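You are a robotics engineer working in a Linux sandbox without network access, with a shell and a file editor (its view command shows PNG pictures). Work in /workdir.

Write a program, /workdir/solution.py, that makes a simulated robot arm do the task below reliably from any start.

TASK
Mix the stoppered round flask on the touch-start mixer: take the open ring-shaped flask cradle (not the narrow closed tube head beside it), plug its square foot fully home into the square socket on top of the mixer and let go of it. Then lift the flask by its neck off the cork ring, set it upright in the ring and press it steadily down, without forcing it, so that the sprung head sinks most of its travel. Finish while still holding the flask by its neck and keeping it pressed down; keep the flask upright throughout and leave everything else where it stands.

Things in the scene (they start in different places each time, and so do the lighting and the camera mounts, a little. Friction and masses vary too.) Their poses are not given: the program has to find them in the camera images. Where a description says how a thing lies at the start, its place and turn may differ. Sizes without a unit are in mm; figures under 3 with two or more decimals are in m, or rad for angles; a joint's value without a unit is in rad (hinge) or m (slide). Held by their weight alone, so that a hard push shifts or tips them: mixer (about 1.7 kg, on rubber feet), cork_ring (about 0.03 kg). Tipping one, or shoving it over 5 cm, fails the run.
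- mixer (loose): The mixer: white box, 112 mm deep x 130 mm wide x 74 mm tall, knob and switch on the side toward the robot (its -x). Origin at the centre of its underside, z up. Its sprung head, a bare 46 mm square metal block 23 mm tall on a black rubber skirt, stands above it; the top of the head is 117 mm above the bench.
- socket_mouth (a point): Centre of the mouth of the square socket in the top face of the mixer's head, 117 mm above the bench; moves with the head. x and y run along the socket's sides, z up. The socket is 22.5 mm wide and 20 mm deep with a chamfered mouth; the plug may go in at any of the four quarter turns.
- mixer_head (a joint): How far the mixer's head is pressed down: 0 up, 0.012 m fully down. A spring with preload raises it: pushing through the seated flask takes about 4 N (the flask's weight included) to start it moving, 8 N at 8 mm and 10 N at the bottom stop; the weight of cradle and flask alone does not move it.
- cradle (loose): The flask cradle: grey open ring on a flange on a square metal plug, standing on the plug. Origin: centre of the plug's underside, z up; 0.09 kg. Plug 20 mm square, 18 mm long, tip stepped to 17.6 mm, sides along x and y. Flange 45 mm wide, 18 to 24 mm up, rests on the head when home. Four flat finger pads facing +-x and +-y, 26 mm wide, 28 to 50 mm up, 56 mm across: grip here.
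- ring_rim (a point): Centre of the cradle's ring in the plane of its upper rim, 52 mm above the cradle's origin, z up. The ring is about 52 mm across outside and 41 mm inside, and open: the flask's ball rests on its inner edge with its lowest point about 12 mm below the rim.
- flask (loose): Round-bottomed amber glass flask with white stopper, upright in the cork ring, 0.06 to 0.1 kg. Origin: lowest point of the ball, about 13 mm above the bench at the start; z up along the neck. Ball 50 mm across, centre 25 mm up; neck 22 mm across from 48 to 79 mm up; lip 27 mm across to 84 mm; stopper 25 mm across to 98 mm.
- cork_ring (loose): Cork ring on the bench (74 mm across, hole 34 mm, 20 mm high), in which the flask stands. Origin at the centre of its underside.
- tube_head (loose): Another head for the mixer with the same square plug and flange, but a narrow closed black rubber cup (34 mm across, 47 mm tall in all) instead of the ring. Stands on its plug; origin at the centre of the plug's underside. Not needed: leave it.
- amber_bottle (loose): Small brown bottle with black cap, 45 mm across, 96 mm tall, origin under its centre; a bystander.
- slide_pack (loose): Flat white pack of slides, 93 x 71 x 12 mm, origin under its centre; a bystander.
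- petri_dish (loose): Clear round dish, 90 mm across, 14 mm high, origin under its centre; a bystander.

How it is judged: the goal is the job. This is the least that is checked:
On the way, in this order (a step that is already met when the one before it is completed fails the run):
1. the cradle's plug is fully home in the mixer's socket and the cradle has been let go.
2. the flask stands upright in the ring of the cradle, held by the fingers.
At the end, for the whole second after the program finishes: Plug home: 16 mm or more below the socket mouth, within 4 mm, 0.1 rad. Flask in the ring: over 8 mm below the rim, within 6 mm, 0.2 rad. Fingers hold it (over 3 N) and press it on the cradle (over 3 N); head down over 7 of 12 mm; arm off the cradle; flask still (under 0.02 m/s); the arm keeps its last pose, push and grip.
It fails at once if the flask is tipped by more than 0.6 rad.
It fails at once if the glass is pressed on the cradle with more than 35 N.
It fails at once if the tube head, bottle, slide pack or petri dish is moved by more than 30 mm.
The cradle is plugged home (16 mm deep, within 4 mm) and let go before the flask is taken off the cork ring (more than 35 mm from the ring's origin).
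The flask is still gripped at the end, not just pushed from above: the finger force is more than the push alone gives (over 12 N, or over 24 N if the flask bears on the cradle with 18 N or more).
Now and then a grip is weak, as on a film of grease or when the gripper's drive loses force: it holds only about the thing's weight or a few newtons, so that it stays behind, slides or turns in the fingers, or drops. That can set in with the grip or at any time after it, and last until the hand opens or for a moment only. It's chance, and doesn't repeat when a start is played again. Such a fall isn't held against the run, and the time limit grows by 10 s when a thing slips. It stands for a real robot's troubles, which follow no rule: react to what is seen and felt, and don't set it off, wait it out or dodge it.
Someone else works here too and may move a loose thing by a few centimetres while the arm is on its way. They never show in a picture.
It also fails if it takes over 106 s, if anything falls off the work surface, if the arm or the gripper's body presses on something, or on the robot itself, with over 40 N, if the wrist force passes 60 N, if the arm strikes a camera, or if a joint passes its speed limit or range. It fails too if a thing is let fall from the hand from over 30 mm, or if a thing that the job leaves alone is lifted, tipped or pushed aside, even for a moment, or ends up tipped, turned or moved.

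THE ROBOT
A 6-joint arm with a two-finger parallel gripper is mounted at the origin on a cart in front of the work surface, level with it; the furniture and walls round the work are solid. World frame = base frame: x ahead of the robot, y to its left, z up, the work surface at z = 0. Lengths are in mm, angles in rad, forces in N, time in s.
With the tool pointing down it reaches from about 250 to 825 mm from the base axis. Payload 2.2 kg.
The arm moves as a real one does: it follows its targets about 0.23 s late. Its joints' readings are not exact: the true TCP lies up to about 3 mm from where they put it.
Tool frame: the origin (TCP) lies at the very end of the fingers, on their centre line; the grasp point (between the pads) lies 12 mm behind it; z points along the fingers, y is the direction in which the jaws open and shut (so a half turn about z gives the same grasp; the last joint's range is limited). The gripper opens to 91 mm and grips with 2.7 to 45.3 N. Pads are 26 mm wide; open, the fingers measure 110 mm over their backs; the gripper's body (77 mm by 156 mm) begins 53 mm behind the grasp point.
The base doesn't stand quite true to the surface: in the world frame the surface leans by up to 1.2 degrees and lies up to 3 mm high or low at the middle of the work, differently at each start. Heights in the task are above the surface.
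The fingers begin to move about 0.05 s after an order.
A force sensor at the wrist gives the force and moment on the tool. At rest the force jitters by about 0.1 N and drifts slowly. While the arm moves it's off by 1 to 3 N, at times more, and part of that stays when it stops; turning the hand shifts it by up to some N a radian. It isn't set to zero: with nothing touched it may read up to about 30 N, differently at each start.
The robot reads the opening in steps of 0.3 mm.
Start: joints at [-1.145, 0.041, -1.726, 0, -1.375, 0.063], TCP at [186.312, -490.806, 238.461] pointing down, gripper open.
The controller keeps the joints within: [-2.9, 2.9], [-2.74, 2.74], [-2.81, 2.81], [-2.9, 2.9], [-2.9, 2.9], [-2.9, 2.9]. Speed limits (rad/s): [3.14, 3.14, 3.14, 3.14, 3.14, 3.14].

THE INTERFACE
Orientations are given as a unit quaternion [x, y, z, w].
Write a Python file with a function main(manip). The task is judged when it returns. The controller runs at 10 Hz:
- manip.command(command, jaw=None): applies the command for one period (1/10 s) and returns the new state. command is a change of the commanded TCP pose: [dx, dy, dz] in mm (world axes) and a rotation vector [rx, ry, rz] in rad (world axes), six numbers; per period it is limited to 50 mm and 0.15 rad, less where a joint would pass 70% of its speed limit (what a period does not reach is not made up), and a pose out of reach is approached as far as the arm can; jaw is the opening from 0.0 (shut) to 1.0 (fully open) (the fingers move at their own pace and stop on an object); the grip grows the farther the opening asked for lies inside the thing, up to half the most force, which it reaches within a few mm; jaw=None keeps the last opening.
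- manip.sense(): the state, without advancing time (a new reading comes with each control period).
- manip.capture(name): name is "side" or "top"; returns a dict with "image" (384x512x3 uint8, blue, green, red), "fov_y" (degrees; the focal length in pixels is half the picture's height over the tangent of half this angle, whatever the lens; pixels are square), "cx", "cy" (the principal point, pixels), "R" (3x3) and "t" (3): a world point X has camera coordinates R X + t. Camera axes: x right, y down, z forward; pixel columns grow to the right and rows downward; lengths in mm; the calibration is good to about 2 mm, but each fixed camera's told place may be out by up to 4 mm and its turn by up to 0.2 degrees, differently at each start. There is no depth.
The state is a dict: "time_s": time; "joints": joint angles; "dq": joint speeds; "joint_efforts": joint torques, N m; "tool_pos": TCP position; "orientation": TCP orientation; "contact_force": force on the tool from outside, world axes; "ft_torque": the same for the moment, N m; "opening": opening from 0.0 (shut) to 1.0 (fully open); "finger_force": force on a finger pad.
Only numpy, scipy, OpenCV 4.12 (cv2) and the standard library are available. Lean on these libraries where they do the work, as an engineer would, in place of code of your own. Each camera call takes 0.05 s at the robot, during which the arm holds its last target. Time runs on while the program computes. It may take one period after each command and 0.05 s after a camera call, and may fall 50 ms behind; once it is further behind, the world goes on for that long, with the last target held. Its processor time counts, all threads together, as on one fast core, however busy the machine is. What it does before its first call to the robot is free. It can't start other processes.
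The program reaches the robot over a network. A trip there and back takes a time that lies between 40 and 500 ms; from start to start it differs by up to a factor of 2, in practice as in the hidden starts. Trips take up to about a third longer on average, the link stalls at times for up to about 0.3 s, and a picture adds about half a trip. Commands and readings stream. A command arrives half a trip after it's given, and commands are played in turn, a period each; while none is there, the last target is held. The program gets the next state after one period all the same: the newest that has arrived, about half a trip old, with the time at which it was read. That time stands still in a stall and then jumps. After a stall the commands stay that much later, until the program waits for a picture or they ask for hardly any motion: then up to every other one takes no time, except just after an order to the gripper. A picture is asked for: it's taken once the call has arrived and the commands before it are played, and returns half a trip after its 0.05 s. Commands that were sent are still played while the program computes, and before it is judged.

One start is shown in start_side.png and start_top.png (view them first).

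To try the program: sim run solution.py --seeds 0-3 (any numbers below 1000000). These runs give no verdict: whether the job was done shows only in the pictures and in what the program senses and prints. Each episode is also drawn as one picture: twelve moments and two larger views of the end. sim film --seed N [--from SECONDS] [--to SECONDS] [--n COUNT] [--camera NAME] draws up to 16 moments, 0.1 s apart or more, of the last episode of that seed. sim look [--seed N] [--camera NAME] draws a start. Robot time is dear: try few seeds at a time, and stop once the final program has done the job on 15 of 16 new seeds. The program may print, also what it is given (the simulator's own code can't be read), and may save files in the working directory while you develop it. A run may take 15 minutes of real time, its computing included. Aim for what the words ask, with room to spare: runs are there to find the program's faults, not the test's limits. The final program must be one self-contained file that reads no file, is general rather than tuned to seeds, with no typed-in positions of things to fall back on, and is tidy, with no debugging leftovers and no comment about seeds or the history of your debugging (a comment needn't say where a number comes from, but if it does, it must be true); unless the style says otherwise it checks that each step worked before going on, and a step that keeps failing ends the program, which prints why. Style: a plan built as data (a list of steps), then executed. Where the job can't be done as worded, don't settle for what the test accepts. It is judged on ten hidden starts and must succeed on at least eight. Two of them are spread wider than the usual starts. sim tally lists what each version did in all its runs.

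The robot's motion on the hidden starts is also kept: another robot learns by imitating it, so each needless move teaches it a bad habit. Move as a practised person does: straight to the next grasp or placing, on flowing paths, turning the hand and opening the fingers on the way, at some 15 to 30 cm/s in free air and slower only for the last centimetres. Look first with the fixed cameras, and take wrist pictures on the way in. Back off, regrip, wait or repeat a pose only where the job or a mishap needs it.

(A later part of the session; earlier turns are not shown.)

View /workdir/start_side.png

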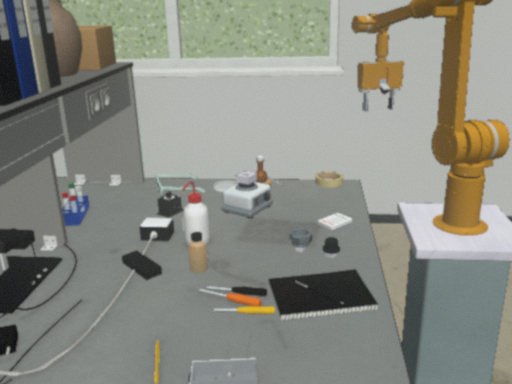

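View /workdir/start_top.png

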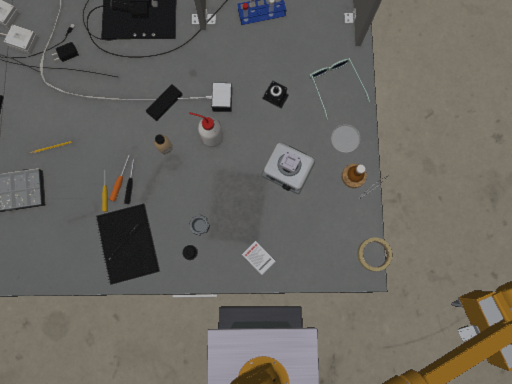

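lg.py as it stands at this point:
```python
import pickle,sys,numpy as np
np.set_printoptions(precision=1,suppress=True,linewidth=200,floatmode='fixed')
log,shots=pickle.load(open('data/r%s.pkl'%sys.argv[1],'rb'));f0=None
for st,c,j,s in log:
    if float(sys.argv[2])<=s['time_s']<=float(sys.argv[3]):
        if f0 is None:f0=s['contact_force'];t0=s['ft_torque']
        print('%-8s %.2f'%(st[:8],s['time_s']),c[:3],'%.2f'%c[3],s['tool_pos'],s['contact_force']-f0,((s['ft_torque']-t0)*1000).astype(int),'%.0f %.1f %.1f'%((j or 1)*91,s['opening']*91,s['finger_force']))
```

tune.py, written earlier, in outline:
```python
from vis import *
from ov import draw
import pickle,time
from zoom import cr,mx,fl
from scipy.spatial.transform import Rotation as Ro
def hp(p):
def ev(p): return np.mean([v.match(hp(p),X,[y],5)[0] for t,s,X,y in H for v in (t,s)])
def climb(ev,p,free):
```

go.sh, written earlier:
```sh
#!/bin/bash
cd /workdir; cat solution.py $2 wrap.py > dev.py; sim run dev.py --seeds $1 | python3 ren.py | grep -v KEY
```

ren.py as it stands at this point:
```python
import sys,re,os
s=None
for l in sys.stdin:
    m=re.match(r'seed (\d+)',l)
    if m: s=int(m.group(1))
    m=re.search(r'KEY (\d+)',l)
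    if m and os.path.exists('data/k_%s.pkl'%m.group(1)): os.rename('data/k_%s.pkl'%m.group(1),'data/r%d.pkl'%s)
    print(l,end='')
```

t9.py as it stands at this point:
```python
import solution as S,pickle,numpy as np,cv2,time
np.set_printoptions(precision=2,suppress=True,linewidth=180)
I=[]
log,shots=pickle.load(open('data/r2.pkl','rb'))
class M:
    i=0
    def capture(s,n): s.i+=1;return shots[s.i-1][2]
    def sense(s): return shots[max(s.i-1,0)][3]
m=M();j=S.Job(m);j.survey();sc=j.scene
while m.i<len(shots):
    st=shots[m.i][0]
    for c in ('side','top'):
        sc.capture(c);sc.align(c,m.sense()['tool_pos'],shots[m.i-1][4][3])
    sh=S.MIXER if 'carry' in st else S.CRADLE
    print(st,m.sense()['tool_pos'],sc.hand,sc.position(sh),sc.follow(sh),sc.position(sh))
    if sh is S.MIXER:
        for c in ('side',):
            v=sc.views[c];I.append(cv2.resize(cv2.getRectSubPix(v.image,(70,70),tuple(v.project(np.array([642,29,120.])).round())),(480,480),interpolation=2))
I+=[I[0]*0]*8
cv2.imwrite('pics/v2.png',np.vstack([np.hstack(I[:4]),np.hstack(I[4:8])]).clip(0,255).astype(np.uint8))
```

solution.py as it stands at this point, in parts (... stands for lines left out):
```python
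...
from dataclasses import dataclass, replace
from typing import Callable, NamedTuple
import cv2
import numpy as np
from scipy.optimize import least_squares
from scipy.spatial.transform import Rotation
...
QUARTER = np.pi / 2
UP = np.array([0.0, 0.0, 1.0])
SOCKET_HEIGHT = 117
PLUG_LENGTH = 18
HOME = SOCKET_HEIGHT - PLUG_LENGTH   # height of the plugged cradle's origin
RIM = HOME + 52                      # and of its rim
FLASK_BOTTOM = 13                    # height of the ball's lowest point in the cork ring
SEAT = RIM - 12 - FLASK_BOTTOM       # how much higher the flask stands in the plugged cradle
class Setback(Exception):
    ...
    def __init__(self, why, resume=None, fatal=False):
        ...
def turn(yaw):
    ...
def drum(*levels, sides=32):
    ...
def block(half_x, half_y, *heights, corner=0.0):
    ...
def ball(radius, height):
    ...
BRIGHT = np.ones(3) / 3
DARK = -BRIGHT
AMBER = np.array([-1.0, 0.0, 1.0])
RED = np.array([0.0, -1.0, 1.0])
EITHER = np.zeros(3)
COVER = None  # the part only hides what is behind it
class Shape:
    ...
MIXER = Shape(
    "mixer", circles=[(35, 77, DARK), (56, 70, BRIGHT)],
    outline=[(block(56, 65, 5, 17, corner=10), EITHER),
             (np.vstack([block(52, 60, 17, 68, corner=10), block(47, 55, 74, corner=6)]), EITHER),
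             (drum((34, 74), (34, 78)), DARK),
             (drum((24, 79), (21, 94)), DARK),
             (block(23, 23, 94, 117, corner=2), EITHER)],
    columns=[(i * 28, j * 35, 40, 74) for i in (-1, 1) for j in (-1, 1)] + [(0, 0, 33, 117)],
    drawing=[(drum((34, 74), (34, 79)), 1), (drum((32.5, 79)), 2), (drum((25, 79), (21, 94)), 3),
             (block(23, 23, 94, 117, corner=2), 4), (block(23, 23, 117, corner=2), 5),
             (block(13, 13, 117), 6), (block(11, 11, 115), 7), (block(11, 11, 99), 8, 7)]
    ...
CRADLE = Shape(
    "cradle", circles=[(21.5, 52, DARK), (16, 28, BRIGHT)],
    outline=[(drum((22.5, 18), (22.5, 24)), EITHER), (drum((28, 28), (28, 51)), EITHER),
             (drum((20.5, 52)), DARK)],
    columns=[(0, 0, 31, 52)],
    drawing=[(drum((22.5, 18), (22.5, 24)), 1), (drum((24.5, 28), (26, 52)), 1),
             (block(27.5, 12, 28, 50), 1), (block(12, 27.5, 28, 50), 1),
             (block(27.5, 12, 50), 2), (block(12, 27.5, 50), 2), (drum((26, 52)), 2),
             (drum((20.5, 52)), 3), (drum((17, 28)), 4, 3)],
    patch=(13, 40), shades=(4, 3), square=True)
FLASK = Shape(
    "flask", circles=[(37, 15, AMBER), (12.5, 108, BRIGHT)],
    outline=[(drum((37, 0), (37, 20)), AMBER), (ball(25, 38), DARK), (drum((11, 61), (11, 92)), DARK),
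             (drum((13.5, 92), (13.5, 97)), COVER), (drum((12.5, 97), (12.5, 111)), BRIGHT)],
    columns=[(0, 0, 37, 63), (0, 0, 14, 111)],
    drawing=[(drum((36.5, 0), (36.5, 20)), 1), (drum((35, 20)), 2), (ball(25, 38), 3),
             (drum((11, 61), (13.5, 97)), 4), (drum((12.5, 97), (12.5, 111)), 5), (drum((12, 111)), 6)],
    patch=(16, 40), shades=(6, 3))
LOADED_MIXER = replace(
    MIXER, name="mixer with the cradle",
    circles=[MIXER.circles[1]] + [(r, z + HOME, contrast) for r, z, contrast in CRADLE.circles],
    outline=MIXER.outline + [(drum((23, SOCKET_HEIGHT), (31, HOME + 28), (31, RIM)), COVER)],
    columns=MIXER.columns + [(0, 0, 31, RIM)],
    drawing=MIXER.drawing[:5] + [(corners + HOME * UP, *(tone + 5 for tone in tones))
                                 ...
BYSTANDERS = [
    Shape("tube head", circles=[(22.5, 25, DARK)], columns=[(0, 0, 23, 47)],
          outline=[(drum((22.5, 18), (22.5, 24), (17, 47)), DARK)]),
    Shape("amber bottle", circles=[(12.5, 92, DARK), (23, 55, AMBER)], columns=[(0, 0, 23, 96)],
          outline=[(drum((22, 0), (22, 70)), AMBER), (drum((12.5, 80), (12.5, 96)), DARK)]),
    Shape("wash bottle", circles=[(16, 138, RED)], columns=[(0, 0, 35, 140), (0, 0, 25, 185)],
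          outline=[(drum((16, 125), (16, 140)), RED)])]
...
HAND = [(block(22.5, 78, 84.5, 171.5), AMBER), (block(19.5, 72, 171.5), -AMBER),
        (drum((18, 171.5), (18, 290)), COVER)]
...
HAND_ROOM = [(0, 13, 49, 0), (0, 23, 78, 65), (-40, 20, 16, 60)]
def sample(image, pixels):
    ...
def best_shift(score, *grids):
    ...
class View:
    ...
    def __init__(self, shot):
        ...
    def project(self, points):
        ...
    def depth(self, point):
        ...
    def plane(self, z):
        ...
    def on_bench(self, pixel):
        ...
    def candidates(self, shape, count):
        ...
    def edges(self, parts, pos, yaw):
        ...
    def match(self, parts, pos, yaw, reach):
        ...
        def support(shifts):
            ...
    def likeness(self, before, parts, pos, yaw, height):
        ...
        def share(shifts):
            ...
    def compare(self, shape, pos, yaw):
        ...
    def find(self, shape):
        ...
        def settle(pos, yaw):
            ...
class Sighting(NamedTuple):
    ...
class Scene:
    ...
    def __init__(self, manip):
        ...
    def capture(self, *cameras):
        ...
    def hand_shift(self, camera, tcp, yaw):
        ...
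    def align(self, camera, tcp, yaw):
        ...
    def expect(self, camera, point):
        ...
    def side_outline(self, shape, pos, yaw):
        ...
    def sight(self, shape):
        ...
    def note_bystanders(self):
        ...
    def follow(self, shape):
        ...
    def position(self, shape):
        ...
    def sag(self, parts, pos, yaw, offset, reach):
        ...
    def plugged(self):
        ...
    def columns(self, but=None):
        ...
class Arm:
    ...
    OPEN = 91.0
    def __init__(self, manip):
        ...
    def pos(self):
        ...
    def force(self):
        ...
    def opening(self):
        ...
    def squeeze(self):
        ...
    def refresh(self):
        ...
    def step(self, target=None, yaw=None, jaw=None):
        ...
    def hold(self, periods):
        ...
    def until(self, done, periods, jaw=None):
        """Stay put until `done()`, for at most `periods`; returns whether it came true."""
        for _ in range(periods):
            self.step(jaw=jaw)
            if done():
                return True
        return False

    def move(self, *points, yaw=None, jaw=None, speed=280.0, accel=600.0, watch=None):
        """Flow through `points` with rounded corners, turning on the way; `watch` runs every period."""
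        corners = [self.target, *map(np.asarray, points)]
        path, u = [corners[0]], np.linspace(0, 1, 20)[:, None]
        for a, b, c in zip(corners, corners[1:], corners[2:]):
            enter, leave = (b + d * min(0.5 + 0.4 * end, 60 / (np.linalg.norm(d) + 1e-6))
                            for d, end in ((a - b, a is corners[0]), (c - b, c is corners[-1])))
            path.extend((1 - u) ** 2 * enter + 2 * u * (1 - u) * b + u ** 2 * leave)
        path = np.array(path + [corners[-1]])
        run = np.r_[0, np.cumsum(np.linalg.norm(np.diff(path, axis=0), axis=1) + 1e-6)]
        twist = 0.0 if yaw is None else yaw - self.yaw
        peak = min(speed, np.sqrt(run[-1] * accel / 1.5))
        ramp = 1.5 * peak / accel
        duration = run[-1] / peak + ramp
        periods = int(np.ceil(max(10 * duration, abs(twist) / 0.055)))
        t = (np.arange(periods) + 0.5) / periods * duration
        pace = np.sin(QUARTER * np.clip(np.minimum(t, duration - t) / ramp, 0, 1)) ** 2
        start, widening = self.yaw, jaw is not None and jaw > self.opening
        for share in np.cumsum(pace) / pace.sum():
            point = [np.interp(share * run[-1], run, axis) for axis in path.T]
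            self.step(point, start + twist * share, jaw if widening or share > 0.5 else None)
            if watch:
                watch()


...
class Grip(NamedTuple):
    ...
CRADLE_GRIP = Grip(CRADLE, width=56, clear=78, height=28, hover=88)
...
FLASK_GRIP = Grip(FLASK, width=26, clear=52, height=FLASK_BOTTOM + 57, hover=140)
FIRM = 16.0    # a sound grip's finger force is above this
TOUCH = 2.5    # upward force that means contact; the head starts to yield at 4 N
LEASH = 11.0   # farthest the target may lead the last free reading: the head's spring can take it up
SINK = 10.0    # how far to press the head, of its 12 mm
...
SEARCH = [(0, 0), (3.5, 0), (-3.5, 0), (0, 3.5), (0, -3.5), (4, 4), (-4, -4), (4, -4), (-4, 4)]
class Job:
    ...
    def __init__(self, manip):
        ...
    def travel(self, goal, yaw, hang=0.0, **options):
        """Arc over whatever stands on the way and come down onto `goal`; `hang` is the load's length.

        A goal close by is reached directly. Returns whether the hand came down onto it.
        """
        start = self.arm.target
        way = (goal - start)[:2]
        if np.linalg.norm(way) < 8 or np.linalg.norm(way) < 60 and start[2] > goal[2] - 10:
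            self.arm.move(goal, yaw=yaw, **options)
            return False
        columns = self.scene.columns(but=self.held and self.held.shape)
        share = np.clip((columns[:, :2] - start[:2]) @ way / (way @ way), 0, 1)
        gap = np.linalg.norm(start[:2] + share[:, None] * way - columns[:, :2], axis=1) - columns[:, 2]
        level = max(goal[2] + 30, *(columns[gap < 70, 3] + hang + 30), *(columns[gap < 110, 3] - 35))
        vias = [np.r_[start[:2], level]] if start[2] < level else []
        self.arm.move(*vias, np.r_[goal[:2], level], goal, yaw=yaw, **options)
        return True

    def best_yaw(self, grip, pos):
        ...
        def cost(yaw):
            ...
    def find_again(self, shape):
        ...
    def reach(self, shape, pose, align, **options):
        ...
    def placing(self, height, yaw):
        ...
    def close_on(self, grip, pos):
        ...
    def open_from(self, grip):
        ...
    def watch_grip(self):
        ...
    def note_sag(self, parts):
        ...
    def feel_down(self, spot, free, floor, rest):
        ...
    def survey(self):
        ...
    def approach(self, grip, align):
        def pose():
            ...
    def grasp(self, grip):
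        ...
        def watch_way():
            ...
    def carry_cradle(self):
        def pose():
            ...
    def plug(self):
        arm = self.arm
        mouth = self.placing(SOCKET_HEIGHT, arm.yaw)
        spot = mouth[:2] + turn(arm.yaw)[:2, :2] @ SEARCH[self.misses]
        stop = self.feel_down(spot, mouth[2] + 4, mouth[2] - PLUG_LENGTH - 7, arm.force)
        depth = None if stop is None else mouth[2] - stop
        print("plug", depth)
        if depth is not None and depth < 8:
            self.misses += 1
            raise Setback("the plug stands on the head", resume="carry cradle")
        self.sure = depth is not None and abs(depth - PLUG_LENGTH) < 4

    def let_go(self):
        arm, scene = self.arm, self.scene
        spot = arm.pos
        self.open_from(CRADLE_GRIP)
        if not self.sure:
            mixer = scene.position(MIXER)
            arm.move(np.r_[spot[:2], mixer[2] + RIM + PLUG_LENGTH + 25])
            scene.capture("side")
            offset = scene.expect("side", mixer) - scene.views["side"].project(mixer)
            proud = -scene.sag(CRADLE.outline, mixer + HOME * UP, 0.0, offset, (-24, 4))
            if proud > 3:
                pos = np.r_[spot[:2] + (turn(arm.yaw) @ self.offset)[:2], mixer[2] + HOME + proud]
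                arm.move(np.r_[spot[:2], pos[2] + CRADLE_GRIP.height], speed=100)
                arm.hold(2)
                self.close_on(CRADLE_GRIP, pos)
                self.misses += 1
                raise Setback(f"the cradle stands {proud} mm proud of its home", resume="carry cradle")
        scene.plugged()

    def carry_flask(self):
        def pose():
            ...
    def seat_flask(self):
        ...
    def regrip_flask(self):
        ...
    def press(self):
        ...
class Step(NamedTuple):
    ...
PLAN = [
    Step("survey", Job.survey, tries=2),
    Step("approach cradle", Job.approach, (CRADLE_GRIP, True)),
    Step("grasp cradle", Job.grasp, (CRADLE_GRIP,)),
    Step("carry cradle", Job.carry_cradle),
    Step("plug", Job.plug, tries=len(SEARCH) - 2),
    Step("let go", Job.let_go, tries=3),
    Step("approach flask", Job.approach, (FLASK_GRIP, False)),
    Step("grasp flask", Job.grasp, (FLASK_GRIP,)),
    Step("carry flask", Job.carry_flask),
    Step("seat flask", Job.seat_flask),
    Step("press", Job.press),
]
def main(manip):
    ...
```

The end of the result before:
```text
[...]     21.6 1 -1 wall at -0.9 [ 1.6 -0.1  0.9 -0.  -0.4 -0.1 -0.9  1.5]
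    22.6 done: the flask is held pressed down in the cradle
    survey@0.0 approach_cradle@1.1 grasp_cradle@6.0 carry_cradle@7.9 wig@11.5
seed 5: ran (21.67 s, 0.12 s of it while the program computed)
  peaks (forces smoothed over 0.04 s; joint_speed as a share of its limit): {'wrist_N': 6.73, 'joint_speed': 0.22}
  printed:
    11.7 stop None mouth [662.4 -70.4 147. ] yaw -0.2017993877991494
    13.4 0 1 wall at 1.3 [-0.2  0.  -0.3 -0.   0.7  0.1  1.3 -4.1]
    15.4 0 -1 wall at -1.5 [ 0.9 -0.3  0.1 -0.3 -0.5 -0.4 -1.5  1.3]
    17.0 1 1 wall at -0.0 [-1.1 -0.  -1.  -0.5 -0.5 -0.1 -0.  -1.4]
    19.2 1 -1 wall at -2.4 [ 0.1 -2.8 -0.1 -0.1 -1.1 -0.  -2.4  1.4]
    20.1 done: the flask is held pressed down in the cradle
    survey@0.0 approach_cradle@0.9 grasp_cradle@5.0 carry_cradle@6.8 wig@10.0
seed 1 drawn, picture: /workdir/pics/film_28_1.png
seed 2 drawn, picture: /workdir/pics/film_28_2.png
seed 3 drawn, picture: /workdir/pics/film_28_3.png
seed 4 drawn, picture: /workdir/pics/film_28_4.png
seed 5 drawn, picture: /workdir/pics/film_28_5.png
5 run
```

```bash
cd /workdir; python3 lg.py 3 8.8 14.3 | awk '$1!="carry"||NR%3==0'; cat > t9.py <<'E'
import solution as S,pickle,numpy as np,cv2,time,sys
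np.set_printoptions(precision=2,suppress=True,linewidth=180)
I=[]
for k in map(int,sys.argv[1:]):
  log,shots=pickle.load(open('data/r%d.pkl'%k,'rb'))
  for st,n,r,s,c in shots[2:]:
    v=S.View(r);X=s['tool_pos'];sc,sh=v.match(S.HAND,X,c[3],7)
    o=[v.match([(p,q if i==j else None) for j,(p,q) in enumerate(S.HAND)],X+v.on_bench(v.project(X*[1,1,0])+sh)-X*[1,1,0] if 0 else X,c[3],7)[1] for i in (0,1)]
    print(k,st,n,round(s['time_s'],2),X,c[3].round(2),round(sc,2),sh,*o)
    if st=='carry cradle' and n=='top':
        cc=v.project(X+[0,0,130]).round();im=cv2.resize(cv2.getRectSubPix(r['image'],(91,91),tuple(cc)),(637,637),interpolation=2)
        for p in v.edges(S.HAND,X,c[3])[0]+sh: cv2.circle(im,tuple(np.round((p-cc+45.5)*7-.5).astype(int)),1,(0,0,255),-1)
        I.append(im)
I+=[I[0]*0]*6
cv2.imwrite('pics/v2.png',np.vstack([np.hstack(I[:3]),np.hstack(I[3:6])]))
E
python3 t9.py 1 2 3 4 5
```

View /workdir/pics/v2.png

```text
grasp cr 8.85 [596.9 186.2  28.1] -0.09 [597.2 186.0  57.4] [0.0 0.0 0.0] [0 0 0] 78 78.0 0.0
grasp cr 8.94 [596.9 186.2  28.1] -0.09 [596.9 185.9  47.5] [ 0.7 -0.2 -0.1] [-25  -7  10] 78 78.0 0.0
grasp cr 9.04 [596.9 186.2  28.1] -0.09 [596.7 185.8  39.0] [ 0.4  0.6 -0.2] [-14  12 -11] 42 78.0 0.0
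grasp cr 9.17 [596.9 186.2  28.1] -0.09 [596.8 185.8  32.8] [0.4 0.0 0.2] [ -7  -6 -13] 42 78.0 0.0
grasp cr 9.25 [596.9 186.2  28.1] -0.09 [596.9 185.8  30.8] [ 0.0 -0.0  0.2] [-14  14  -8] 42 78.0 0.0
grasp cr 9.37 [596.9 186.2  28.1] -0.09 [597.1 185.9  29.8] [-0.0  0.1  0.1] [-26   3  -9] 42 78.0 0.0
grasp cr 9.46 [596.9 186.2  28.1] -0.09 [597.1 185.9  29.4] [ 0.0 -0.1  0.2] [-22   3 -15] 42 71.9 0.0
grasp cr 9.56 [596.9 186.2  28.1] -0.09 [597.1 185.9  29.2] [ 0.2 -0.3  0.4] [-6 14 -2] 42 61.5 0.0
grasp cr 9.66 [596.9 186.2  28.1] -0.09 [597.1 185.9  29.2] [ 0.3 -0.1  0.8] [-62  -7  -3] 42 55.7 22.6
carry cr 9.98 [596.9 186.2  38.3] -0.09 [597.1 185.9  29.2] [-0.0 -0.2  2.1] [-28  43  12] 42 55.7 22.6
carry cr 10.23 [596.9 186.2  92.6] -0.06 [597.1 185.9  29.1] [-0.1 -0.2  2.4] [-33  62 -20] 42 55.7 22.6
carry cr 10.58 [596.6 180.6 172.0] -0.01 [592.6 184.3  40.0] [ 0.3 -0.0 -1.7] [-14  36 -14] 42 55.7 22.6
carry cr 10.86 [592.7 111.1 201.0] 0.03 [595.4 185.3  91.0] [ 0.8  0.6 -1.3] [  3 -23  -2] 42 55.7 22.6
carry cr 11.18 [588.4  35.0 197.8] 0.07 [595.1 177.3 167.4] [ 0.3  1.4 -0.8] [56  3 -5] 42 55.7 22.6
carry cr 11.44 [587.0   9.1 174.1] 0.09 [597.3 124.1 202.4] [-0.2  0.6 -0.1] [  3 -12  -5] 42 55.7 22.6
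carry cr 11.78 [587.0   9.1 171.0] 0.09 [590.9  41.6 200.3] [-0.6 -0.7 -1.0] [-71  -8   0] 42 55.7 22.6
wig      13.10 [586.3   8.5 165.0] 0.09 [587.1   8.8 171.9] [-0.0 -0.0 -0.8] [-17  -8  -6] 42 55.7 22.6
wig      13.17 [586.3   8.5 159.0] 0.09 [587.1   8.8 171.9] [ 0.0 -0.0 -0.7] [ 0  1 -2] 42 55.7 22.6
wig      13.27 [586.3   8.5 153.0] 0.09 [587.1   8.8 171.9] [ 0.1  0.0 -0.9] [  0   4 -21] 42 55.7 22.6
wig      13.45 [586.3   8.5 147.0] 0.09 [587.1   8.8 171.8] [ 0.0  0.0 -0.6] [-16   0  -3] 42 55.7 22.6
wig      13.54 [586.3   8.5 141.0] 0.09 [587.2   8.8 170.3] [-0.2 -0.1 -1.1] [ -5 -17  -1] 42 55.7 22.6
wig      13.65 [586.3   8.5 138.5] 0.09 [586.7   8.5 166.1] [ 0.6 -0.0 -0.8] [-15   3   0] 42 55.7 22.6
wig      13.76 [586.3   8.5 137.5] 0.09 [586.5   8.2 160.8] [-0.3 -0.5 -0.2] [-14   4  -3] 42 55.7 22.6
wig      13.85 [586.3   8.5 137.1] 0.09 [586.4   8.1 155.9] [ 0.0 -0.7 -0.9] [-8 -2  9] 42 55.7 22.6
wig      13.96 [586.3   8.5 137.0] 0.09 [586.4   8.1 149.7] [-0.1 -0.0 -0.6] [-21  -9 -12] 42 55.7 22.6
wig      14.06 [586.3   8.5 136.9] 0.09 [586.2   8.1 145.1] [-0.8  0.0 -0.6] [-14   1 -30] 42 55.7 22.6
wig      14.15 [586.3   8.5 135.2] 0.09 [586.4   8.1 142.7] [-1.2 -0.2  4.7] [-29 158 -11] 42 55.7 22.6
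wig      14.21 [586.3   8.5 134.5] 0.09 [586.9   8.1 142.2] [-1.0 -0.3  4.9] [-28 145 -17] 42 55.7 22.6
1 approach cradle side 5.44 [570.55 330.86  92.14] -0.37 0.58 [1.  0.4] [0.8 0. ] [1.1 1. ]
1 approach cradle top 5.83 [570.95 331.47  91.54] -0.37 0.44 [-1.7  1.3] [-1.9  0.7] [-1.4  1.7]
1 carry cradle side 11.03 [659.77 -62.52 175.91] 0.3 0.61 [0.6 0.4] [0.6 0.1] [0.5 0.8]
1 carry cradle top 11.36 [660.01 -63.05 175.25] 0.3 0.46 [-2.6  1.5] [-2.3  1.2] [-2.7  1.7]
2 approach cradle side 5.64 [626.47 243.1   84.39] 0.2 0.67 [-1.5  3.3] [-1.5  2.6] [-1.5  3.4]
2 approach cradle top 6.15 [626.73 243.57  83.81] 0.2 0.4 [-1.  -1.1] [-2.3 -1.1] [-0.4 -0.9]
2 approach cradle top 6.62 [626.73 243.58  83.78] 0.2 0.4 [-0.9 -1.1] [-2.2 -1.1] [-0.3 -1. ]
2 approach cradle side 7.68 [637.91 231.81  90.43] 0.2 0.67 [-0.7  5.4] [-0.8  5.1] [-0.7  5.6]
2 carry cradle side 12.65 [643.64  29.57 172.93] -0.41 0.56 [-2.1  3.5] [-2.2  3. ] [-2.2  4.1]
2 carry cradle top 13.16 [643.5   29.2  172.19] -0.41 0.41 [-0.9 -1.3] [-1.  -1.7] [-0.5 -0.9]
3 approach cradle side 5.55 [608.35 162.73  91.08] -0.09 0.58 [ 0.7 -0.9] [ 0.9 -1.7] [ 1.  -0.5]
3 approach cradle top 6.03 [608.42 162.98  90.58] -0.09 0.42 [0.6 0.2] [ 0.2 -0.1] [0.7 0.5]
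3 approach cradle top 6.58 [608.42 162.99  90.56] -0.09 0.43 [0.5 0.2] [0.2 0. ] [0.7 0.5]
3 approach cradle side 7.76 [598.24 185.1   88.99] -0.09 0.58 [-0.8 -1.3] [-0.7 -1.9] [-0.6 -0.8]
3 carry cradle side 12.44 [587.27   9.29 172.83] 0.09 0.59 [ 0.2 -1.5] [ 0.1 -2. ] [ 0.4 -1.3]
3 carry cradle top 13.04 [587.11   8.77 171.88] 0.09 0.46 [ 0.4 -0.2] [ 0.4 -0.4] [0.4 0. ]
4 approach cradle side 5.51 [555.75 185.7   91.93] -0.94 0.48 [-0.6  1.3] [-0.6  0.6] [-0.1  1.8]
4 approach cradle top 5.97 [556.01 186.12  91.54] -0.94 0.63 [-1.2  1.5] [-1.2  1.5] [-1.2  1.5]
4 carry cradle side 10.99 [ 624.05 -107.88  178.45] -0.43 0.5 [-1.4  1.4] [-1.3  1. ] [-1.2  1.8]
4 carry cradle top 11.48 [ 624.2  -108.41  177.87] -0.43 0.39 [-1.6  1.9] [-1.4  1.6] [-1.9  2.1]
5 approach cradle side 4.67 [493.74  94.09  88.19] -0.37 0.49 [0.3 1.2] [0.3 0.3] [0.4 1.5]
5 approach cradle top 5.03 [494.21  94.59  87.69] -0.37 0.4 [-0.3  0.2] [-0.4 -0.1] [-0.3  0.5]
5 carry cradle side 9.67 [661.65 -69.94 172.12] -0.2 0.52 [-0.1  1.6] [-0.2  1.2] [-0.1  1.8]
5 carry cradle top 9.99 [662.11 -70.39 171.52] -0.2 0.45 [-0.4  0.5] [-0.6  0.2] [-0.5  0.6]
```

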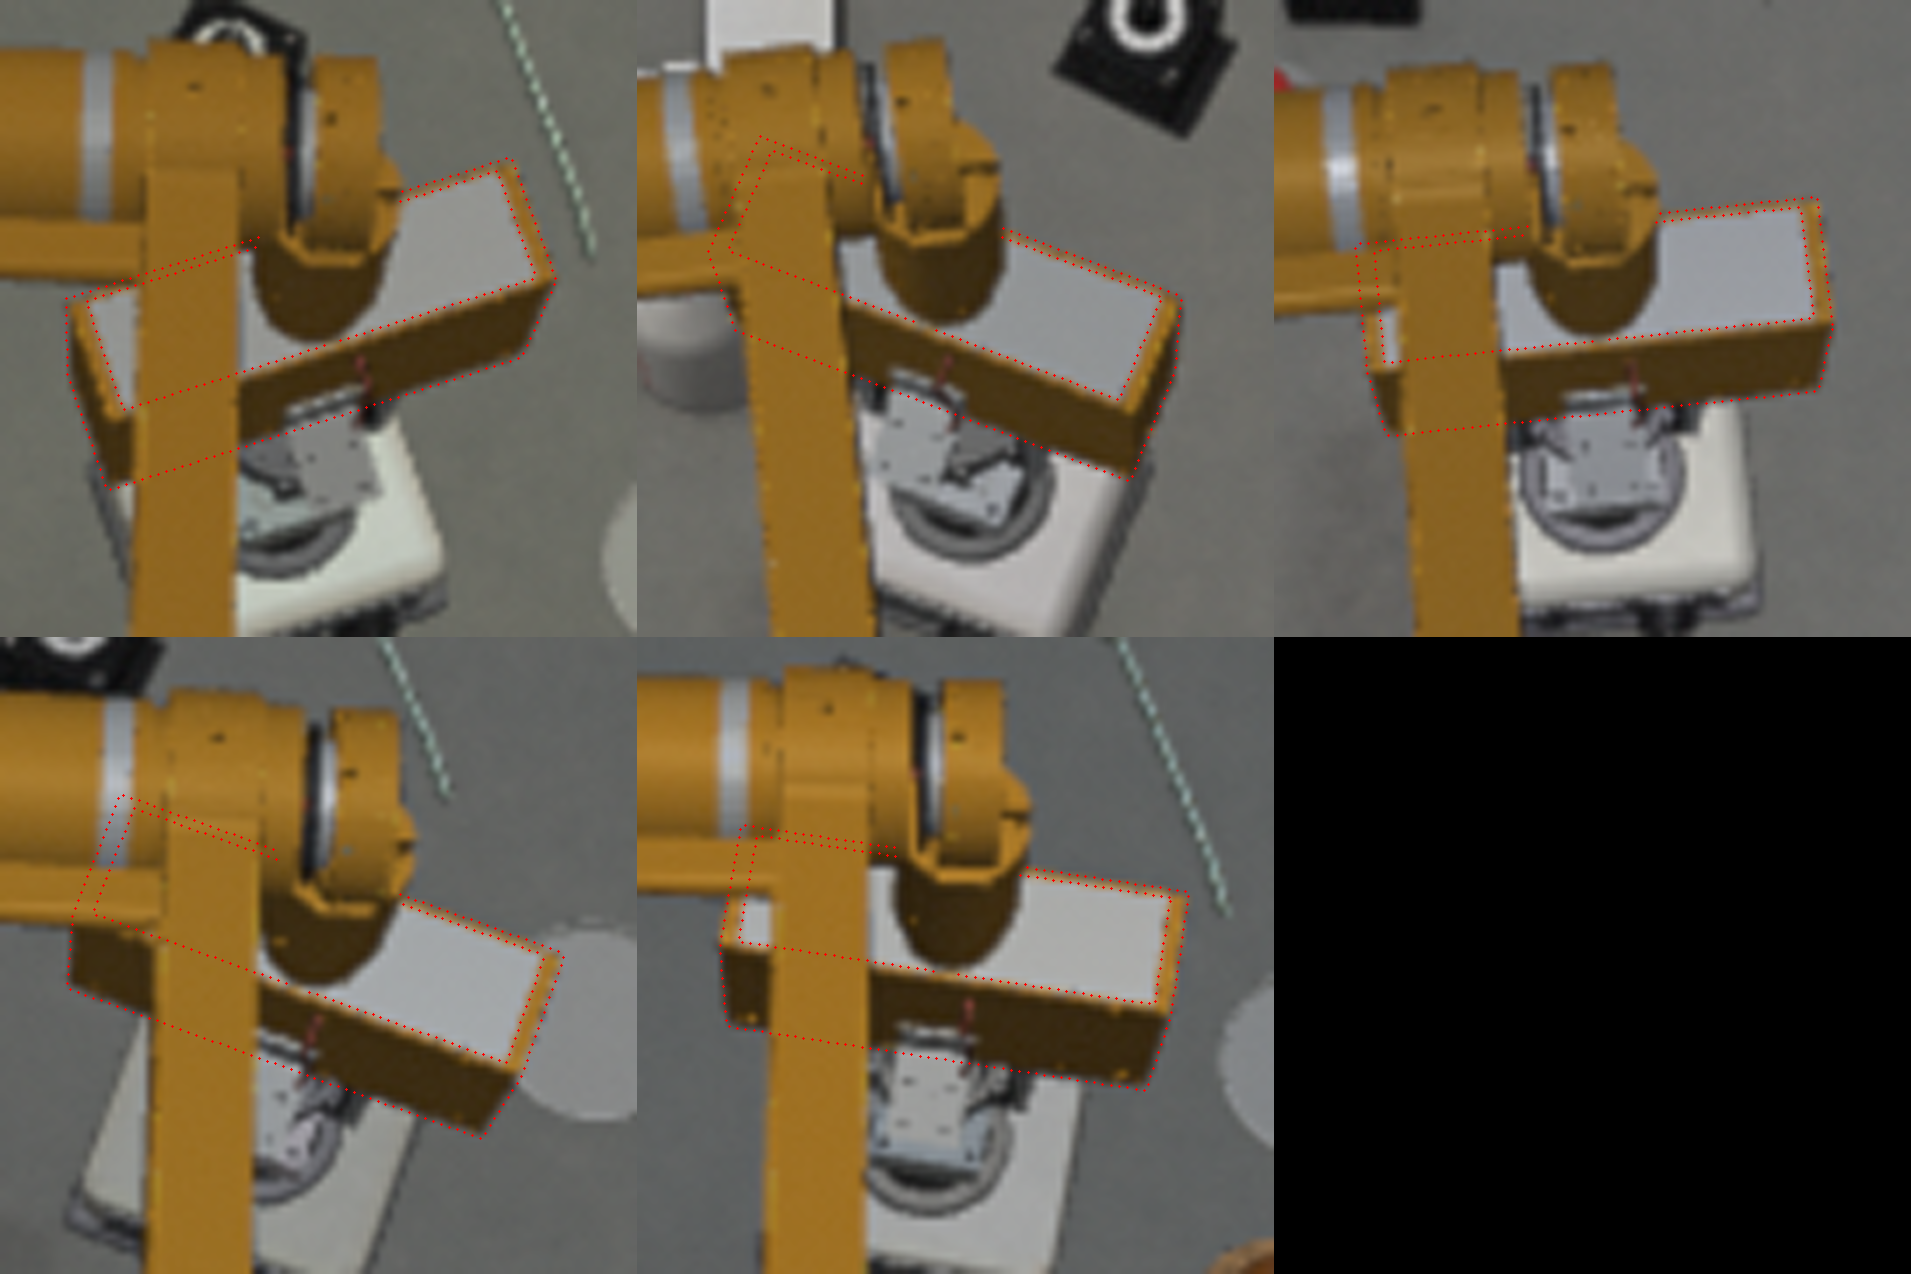

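```bash
cd /workdir; cat > t10.py <<'E'
import solution as S,pickle,numpy as np
from solution import *
from tune import climb
H=[]
for k in range(6):
  for st,n,r,s,c in pickle.load(open('data/r%d.pkl'%k,'rb'))[1][2:]:
    v=View(r);X=s['tool_pos'];sh=v.match(HAND,X,c[3],7)[1];v.P[:2]+=np.outer(sh,v.P[2]);H.append((v,X,c[3]))
def hp(p): return [(block(p[0],p[1],p[2],p[3],corner=p[7]),AMBER),(block(p[4],p[5],p[6]),-AMBER),(drum((18,171.5),(18,290)),None)]
p=climb(lambda p:np.mean([v.match(hp(p),X,y,0)[0] for v,X,y in H]),[22.5,78,84.5,171.5,19.5,72,171.5,0.5],[0,1,3,4,5,6,7])
print(np.mean([v.match(hp(p),X,y,0)[1] for v,X,y in H if v.P[2,2]>-.8],0))
E
OMP_NUM_THREADS=1 python3 t10.py
python3 - <<'E'
s=open('/workdir/solution.py').read()
s=s.replace('level = max(goal[2] + 30,','level = max(goal[2] + 55,')
s=s.replace('self.arm.move(*vias, np.r_[goal[:2], level], goal, yaw','self.arm.move(*vias, np.r_[goal[:2], level + 0], goal + 25 * UP, goal, yaw')
s=s.replace('level + 0]','level]')
s=s.replace('''            enter, leave = (b + d * min(0.5 + 0.4 * end, 60 / (np.linalg.norm(d) + 1e-6))
                            for d, end in ((a - b, a is corners[0]), (c - b, c is corners[-1])))
''','''            enter, leave = (b + d * min(0.5 + 0.4 * end, 60 / (np.linalg.norm(d) + 1e-6))
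                            for d, end in ((a - b, a is corners[0]), (c - b, c is corners[-1])))
''')
s=s.replace('''    def move(self, *points, yaw=None, jaw=None, speed=280.0, accel=600.0, watch=None):
        """Flow through `points` with rounded corners, turning on the way; `watch` runs every period."""''','''    def move(self, *points, drop=0.0, yaw=None, jaw=None, speed=280.0, accel=600.0, watch=None):
        """Flow through `points` with rounded corners and then `drop` straight down.

        The hand turns on the way and `watch` runs every period. Wider fingers are ordered
        at once, narrower ones only when half of the way is behind.
        """''')
s=s.replace('path = np.array(path + [corners[-1]])','path = np.array(path + [corners[-1], corners[-1] - drop * UP])')
s=s.replace('goal + 25 * UP, goal, yaw','goal + 25 * UP, drop=25, yaw')
open('/workdir/solution.py','w').write(s)
E
cat > wig.py <<'E'

def _al(job,tag):
    job.scene.capture('side','top');job.arm.refresh()
    print(tag,[(job.scene.hand_shift(c,job.arm.pos,job.arm.yaw)-job.scene.hand[c][0]) for c in ('side','top')])
def _g(job): _al(job,'at grasp')
def _wiggle(job):
    arm=job.arm;mouth=job.placing(SOCKET_HEIGHT,arm.yaw);R=turn(arm.yaw)
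    for i,o in enumerate(((0,0),(3,0),(-3,0),(0,3),(0,-3),(4.5,0),(0,-4.5),(-6,0),(0,6),(3,3))):
        p=mouth+R@[*o,0]
        if i: arm.move(arm.target+40*UP,p+40*UP,p+20*UP,drop=10,speed=100);arm.hold(5)
        rest=arm.hold(2);arm.move(p-9*UP,speed=30);F=[]
        for k in range(9): arm.step();F.append((arm.force-rest)@R)
        print(o,'depth %.1f'%(mouth[2]-arm.pos[2]),((arm.pos-mouth)@R)[:2],F[2],F[4],np.mean(F[6:],0),arm.squeeze)
        if i==0:_al(job,'in socket')
PLAN=PLAN[:3]+[Step('g',_g),PLAN[3],Step('wig',_wiggle)]
E
./go.sh 3-4 wig.py
```

```text
2 [20.5, 76, 84.5, 171.5, 19.5, 72, 171.5, 0.5] 0.5418056
1 [20.5, 77, 84.5, 170.5, 19.5, 72, 171.5, 1.5] 0.54568464
0.5 [20.5, 77, 84.5, 170.5, 19.0, 72, 171.5, 2.0] 0.54812306
[0.04 0.09]
seed 3: ran (50.09 s, 0.22 s of it while the program computed)
  peaks (forces smoothed over 0.04 s; joint_speed as a share of its limit): {'wrist_N': 7.09, 'joint_speed': 0.21}; upsets: ['cradle was moved 25 mm at 4.0 s']
  printed:
    6.6 the cradle has moved by 24 mm
    10.8 at grasp [array([-0.3,  0.1]), array([0. , 0.1])]
    16.6 (0, 0) depth 6.7 [ 0.6 -0.5] [ 0.1 -0.4 -0.2] [-0.8 -0.   3.9] [-1.6  0.6  6.5] 22.64940619468689
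    17.8 in socket [array([0.1, 0.4]), array([0.2, 0.1])]
    21.2 (3, 0) depth 6.3 [ 3.9 -0.6] [-0.9  0.6  6.2] [-1.1  0.4  6.9] [-1.5  0.6  8. ] 22.649272084236145
    24.5 (-3, 0) depth 8.0 [-2.9 -0.5] [ 0.1 -0.1  0.3] [0.1 0.4 0.4] [0.1 0.7 0.6] 22.650169730186462
    28.0 (0, 3) depth 6.9 [0.5 2.7] [-0.1 -0.2  0.3] [-1.7 -0.2  5.6] [-2.  -0.3  6.9] 22.649432122707367
    31.4 (0, -3) depth 6.4 [ 0.9 -3.6] [ 0.1 -0.4  0.8] [-1.1 -0.   6.9] [-1.3 -0.1  8. ] 22.64907270669937
    34.8 (4.5, 0) depth 6.4 [ 5.4 -0.3] [-0.5  0.1  5.4] [-1.   0.   6.7] [-1.2  0.3  7.5] 22.649141550064087
    38.1 (0, -4.5) depth 6.4 [ 0.9 -4.8] [-0.   0.1  0. ] [-0.9  0.2  6.2] [-1.4  0.2  7.7] 22.64912188053131
    41.6 (-6, 0) depth 6.5 [-5.1 -0.6] [0.8 0.1 0.5] [-0.4  0.2  7.1] [-0.8  0.2  7.9] 22.64936774969101
    45.0 (0, 6) depth 6.4 [0.9 5.4] [-0.6  0.4  3.8] [-1.5  0.2  6.2] [-1.5  0.3  7.4] 22.649185359477997
    48.4 (3, 3) depth 6.4 [3.9 2.7] [-0.8  0.4  5.4] [-0.9  0.3  6.4] [-1.3  0.5  8. ] 22.649364173412323
    48.4 done: the flask is held pressed down in the cradle
    survey@0.0 approach_cradle@1.1 grasp_cradle@7.8 g@9.7 carry_cradle@10.8 wig@14.2
seed 4: ran (48.47 s, 0.23 s of it while the program computed)
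  peaks (forces smoothed over 0.04 s; joint_speed as a share of its limit): {'wrist_N': 7.15, 'joint_speed': 0.23}
  printed:
    9.0 at grasp [array([-0.4,  0.8]), array([ 0. , -0.1])]
    15.1 (0, 0) depth 8.0 [ 0.3 -0.2] [-0.1 -0.5  0.3] [-0.2 -0.1 -0.4] [ 0.1 -0.2 -0.2] 22.573021352291107
    16.2 in socket [array([0. , 0.5]), array([0., 0.])]
    19.6 (3, 0) depth 6.5 [ 4.  -0.1] [ 0.  -0.1  0.1] [-1.2 -0.5  6.2] [-1.1 -0.5  7.1] 22.572461664676666
    23.0 (-3, 0) depth 7.1 [-2.2 -0.3] [-0.   0.4  0. ] [-0.8  0.   5.7] [-0.7 -0.1  6.2] 22.586494982242584
    26.4 (0, 3) depth 7.1 [0.8 2.9] [ 0.1 -0.3  0.2] [-0.8 -0.4  5.7] [-0.3 -0.9  6.2] 22.579676806926727
    29.8 (0, -3) depth 6.6 [ 1. -3.] [-0.2  0.1  0.1] [-0.5 -0.3  6. ] [-0.9 -0.5  7. ] 22.59665071964264
    33.2 (4.5, 0) depth 6.5 [5.5 0. ] [-0.3  0.   0.4] [-1.   0.2  6.6] [-1.  -0.2  7.1] 22.58523166179657
    36.6 (0, -4.5) depth 6.6 [ 1.  -4.6] [ 0.5 -0.3  0.4] [-0.6 -0.1  6.5] [-0.7 -0.3  7.3] 22.595722675323486
    40.0 (-6, 0) depth 6.5 [-5.  -0.3] [-0.1 -0.   0.4] [-0.3  0.1  6.4] [-0.9 -0.3  7.1] 22.587778866291046
    43.4 (0, 6) depth 6.5 [1.1 5.8] [ 0.5 -0.2  0.5] [-0.3 -0.6  6.2] [-0.6 -0.6  7.1] 22.579477429389954
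    46.8 (3, 3) depth 6.6 [3.8 3. ] [-0.1 -0.5  0.6] [-0.8 -0.8  6.4] [-1.  -0.9  7.2] 22.58922815322876
    46.8 done: the flask is held pressed down in the cradle
    survey@0.0 approach_cradle@1.1 grasp_cradle@6.1 g@8.0 carry_cradle@9.0 wig@12.8
seed 3 drawn, picture: /workdir/pics/film_30_3.png
seed 4 drawn, picture: /workdir/pics/film_30_4.png
2 run
```

```bash
cd /workdir; cat > t11.py <<'E'
import pickle,numpy as np,solution as S
np.set_printoptions(precision=1,suppress=True,linewidth=180)
O=((0,0),(3,0),(-3,0),(0,3),(0,-3),(4.5,0),(0,-4.5),(-6,0),(0,6),(3,3))
for k in (3,4):
    log=[l for l in pickle.load(open('data/r%d.pkl'%k,'rb'))[0] if l[0]=='wig']
    z=np.array([l[1][2] for l in log]);F=np.array([l[3]['contact_force'] for l in log]);M=np.array([l[3]['ft_torque'] for l in log])*1000
    R=S.turn(log[0][1][3]);low=z<z.min()+.01
    ends=[i for i in range(len(z)) if low[i] and (i+1==len(z) or not low[i+1])]
    for o,e in zip(O,ends):
        b=e
        while z[b]<z.min()+18:b-=1
        f=(F[e-2:e+4].mean(0)-F[max(b-3,0):b+4].mean(0))@R;m=(M[e-2:e+4].mean(0)-M[max(b-3,0):b+4].mean(0))@R
        print(k,o,f,m,[np.array([-(m[1]+L*f[0])/f[2],(m[0]-L*f[1])/f[2]]) for L in (190,200,210)])
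E
python3 t11.py
cat > t12.py <<'E'
import solution as S,pickle,numpy as np,cv2,sys
np.set_printoptions(precision=2,suppress=True,linewidth=180)
I=[]
for k in map(int,sys.argv[1:]):
  for st,n,r,s,c in pickle.load(open('data/r%d.pkl'%k,'rb'))[1][2:]:
    if st=='carry cradle' and n=='side':
        v=S.View(r);X=s['tool_pos'];sh=v.match(S.HAND,X,c[3],7)[1]
        cc=(v.project(X-[0,0,25])+sh).round();im=cv2.resize(cv2.getRectSubPix(r['image'],(45,45),tuple(cc)),(630,630),interpolation=2)
        P=[(S.block(10,10,0,18),S.EITHER),(S.drum((22.5,18),(22.5,24)),S.EITHER),(S.drum((26,28),(26,52)),S.EITHER),(S.block(28,13,28,50),S.EITHER)]
        for p in v.edges(P,X-[0,0,29],c[3])[0]+sh: cv2.circle(im,tuple(np.round((p-cc+22.5)*14-.5).astype(int)),2,(0,0,255),-1)
        I.append(im);break
I+=[I[0]*0]*6
cv2.imwrite('pics/v2.png',np.vstack([np.hstack(I[:3]),np.hstack(I[3:6])]))
E
python3 t12.py 0 1 2 3 4 5
```

View /workdir/pics/v2.png

```text
3 (0, 0) [-1.6  0.8  6.6] [174.3 267.7   9.4] [array([4.9, 2. ]), array([7.3, 0.7]), array([ 9.7, -0.5])]
3 (3, 0) [-1.6  0.4  7.7] [ 50.3 262.   -4.5] [array([ 5.4, -3.3]), array([ 7.5, -3.8]), array([ 9.6, -4.3])]
3 (-3, 0) [0.1 0.9 0.2] [167.1 -56.6   2.3] [array([118.2,  16.4]), array([112. , -19.5]), array([105.8, -55.4])]
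3 (0, 3) [-2.  -0.2  7.1] [100.  417.7  -5.1] [array([-4.4, 18.7]), array([-1.6, 18.9]), array([ 1.3, 19.2])]
3 (0, -3) [-1.4  0.   7.6] [-25.5 301.1 -11.5] [array([-5.2, -4.2]), array([-3.4, -4.3]), array([-1.6, -4.3])]
3 (4.5, 0) [-1.5  0.3  7.6] [ 47.8 264.6   6.6] [array([ 2.4, -2.3]), array([ 4.4, -2.7]), array([ 6.3, -3.2])]
3 (0, -4.5) [-1.7  0.1  7.8] [-15.9 333.9 -11.6] [array([-2. , -5.5]), array([ 0.1, -5.6]), array([ 2.3, -5.8])]
3 (-6, 0) [-1.   0.1  7.8] [ 33.7 321.1   4.3] [array([-17.7,   1.8]), array([-16.4,   1.6]), array([-15.2,   1.5])]
3 (0, 6) [-1.3  0.2  7.7] [111.7 323.9   2.9] [array([-9.5,  8.6]), array([-7.8,  8.2]), array([-6. ,  7.9])]
3 (3, 3) [-1.4  0.4  7.6] [ 48.7 249.9   7.7] [array([ 2.9, -2.4]), array([ 4.7, -2.9]), array([ 6.6, -3.3])]
4 (0, 0) [ 0.2 -0.3 -0. ] [-3.8  1.1  5.6] [array([ 978.9, -969.8]), array([ 1029.2, -1025. ]), array([ 1079.5, -1080.2])]
4 (3, 0) [-1.2 -0.4  7. ] [-57.3 164.1  -0.6] [array([9.2, 3. ]), array([11. ,  3.6]), array([12.7,  4.2])]
4 (-3, 0) [-0.4 -0.1  6.3] [-28.4 186.4   1. ] [array([-16.1,  -1.2]), array([-15.4,  -1. ]), array([-14.7,  -0.8])]
4 (0, 3) [-0.6 -0.7  6.2] [-77.1 150.1  10.7] [array([-4.8, 10.2]), array([-3.8, 11.4]), array([-2.8, 12.6])]
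4 (0, -3) [-1.  -0.4  6.7] [-137.5  222.1    2.6] [array([-4.8, -9.4]), array([-3.3, -8.8]), array([-1.8, -8.2])]
4 (4.5, 0) [-1.1 -0.3  6.9] [-61.5 184.    1.4] [array([ 4.5, -0.9]), array([ 6.1, -0.5]), array([ 7.7, -0.1])]
4 (0, -4.5) [-0.9 -0.4  6.9] [-144.8  224.1  -14.2] [array([-7.5, -9.8]), array([-6.2, -9.2]), array([-4.8, -8.6])]
4 (-6, 0) [-1.1 -0.4  7.1] [-88.9 280.4   4.1] [array([-9., -1.]), array([-7.3, -0.4]), array([-5.7,  0.2])]
4 (0, 6) [-0.8 -0.5  6.9] [-26.6 213.   -0.5] [array([-7.7,  8.6]), array([-6.4,  9.2]), array([-5.2,  9.9])]
4 (3, 3) [-1.1 -0.8  7. ] [-195.5  188.8    5.2] [array([ 2.9, -5.2]), array([ 4.5, -4. ]), array([ 6.1, -2.8])]
```

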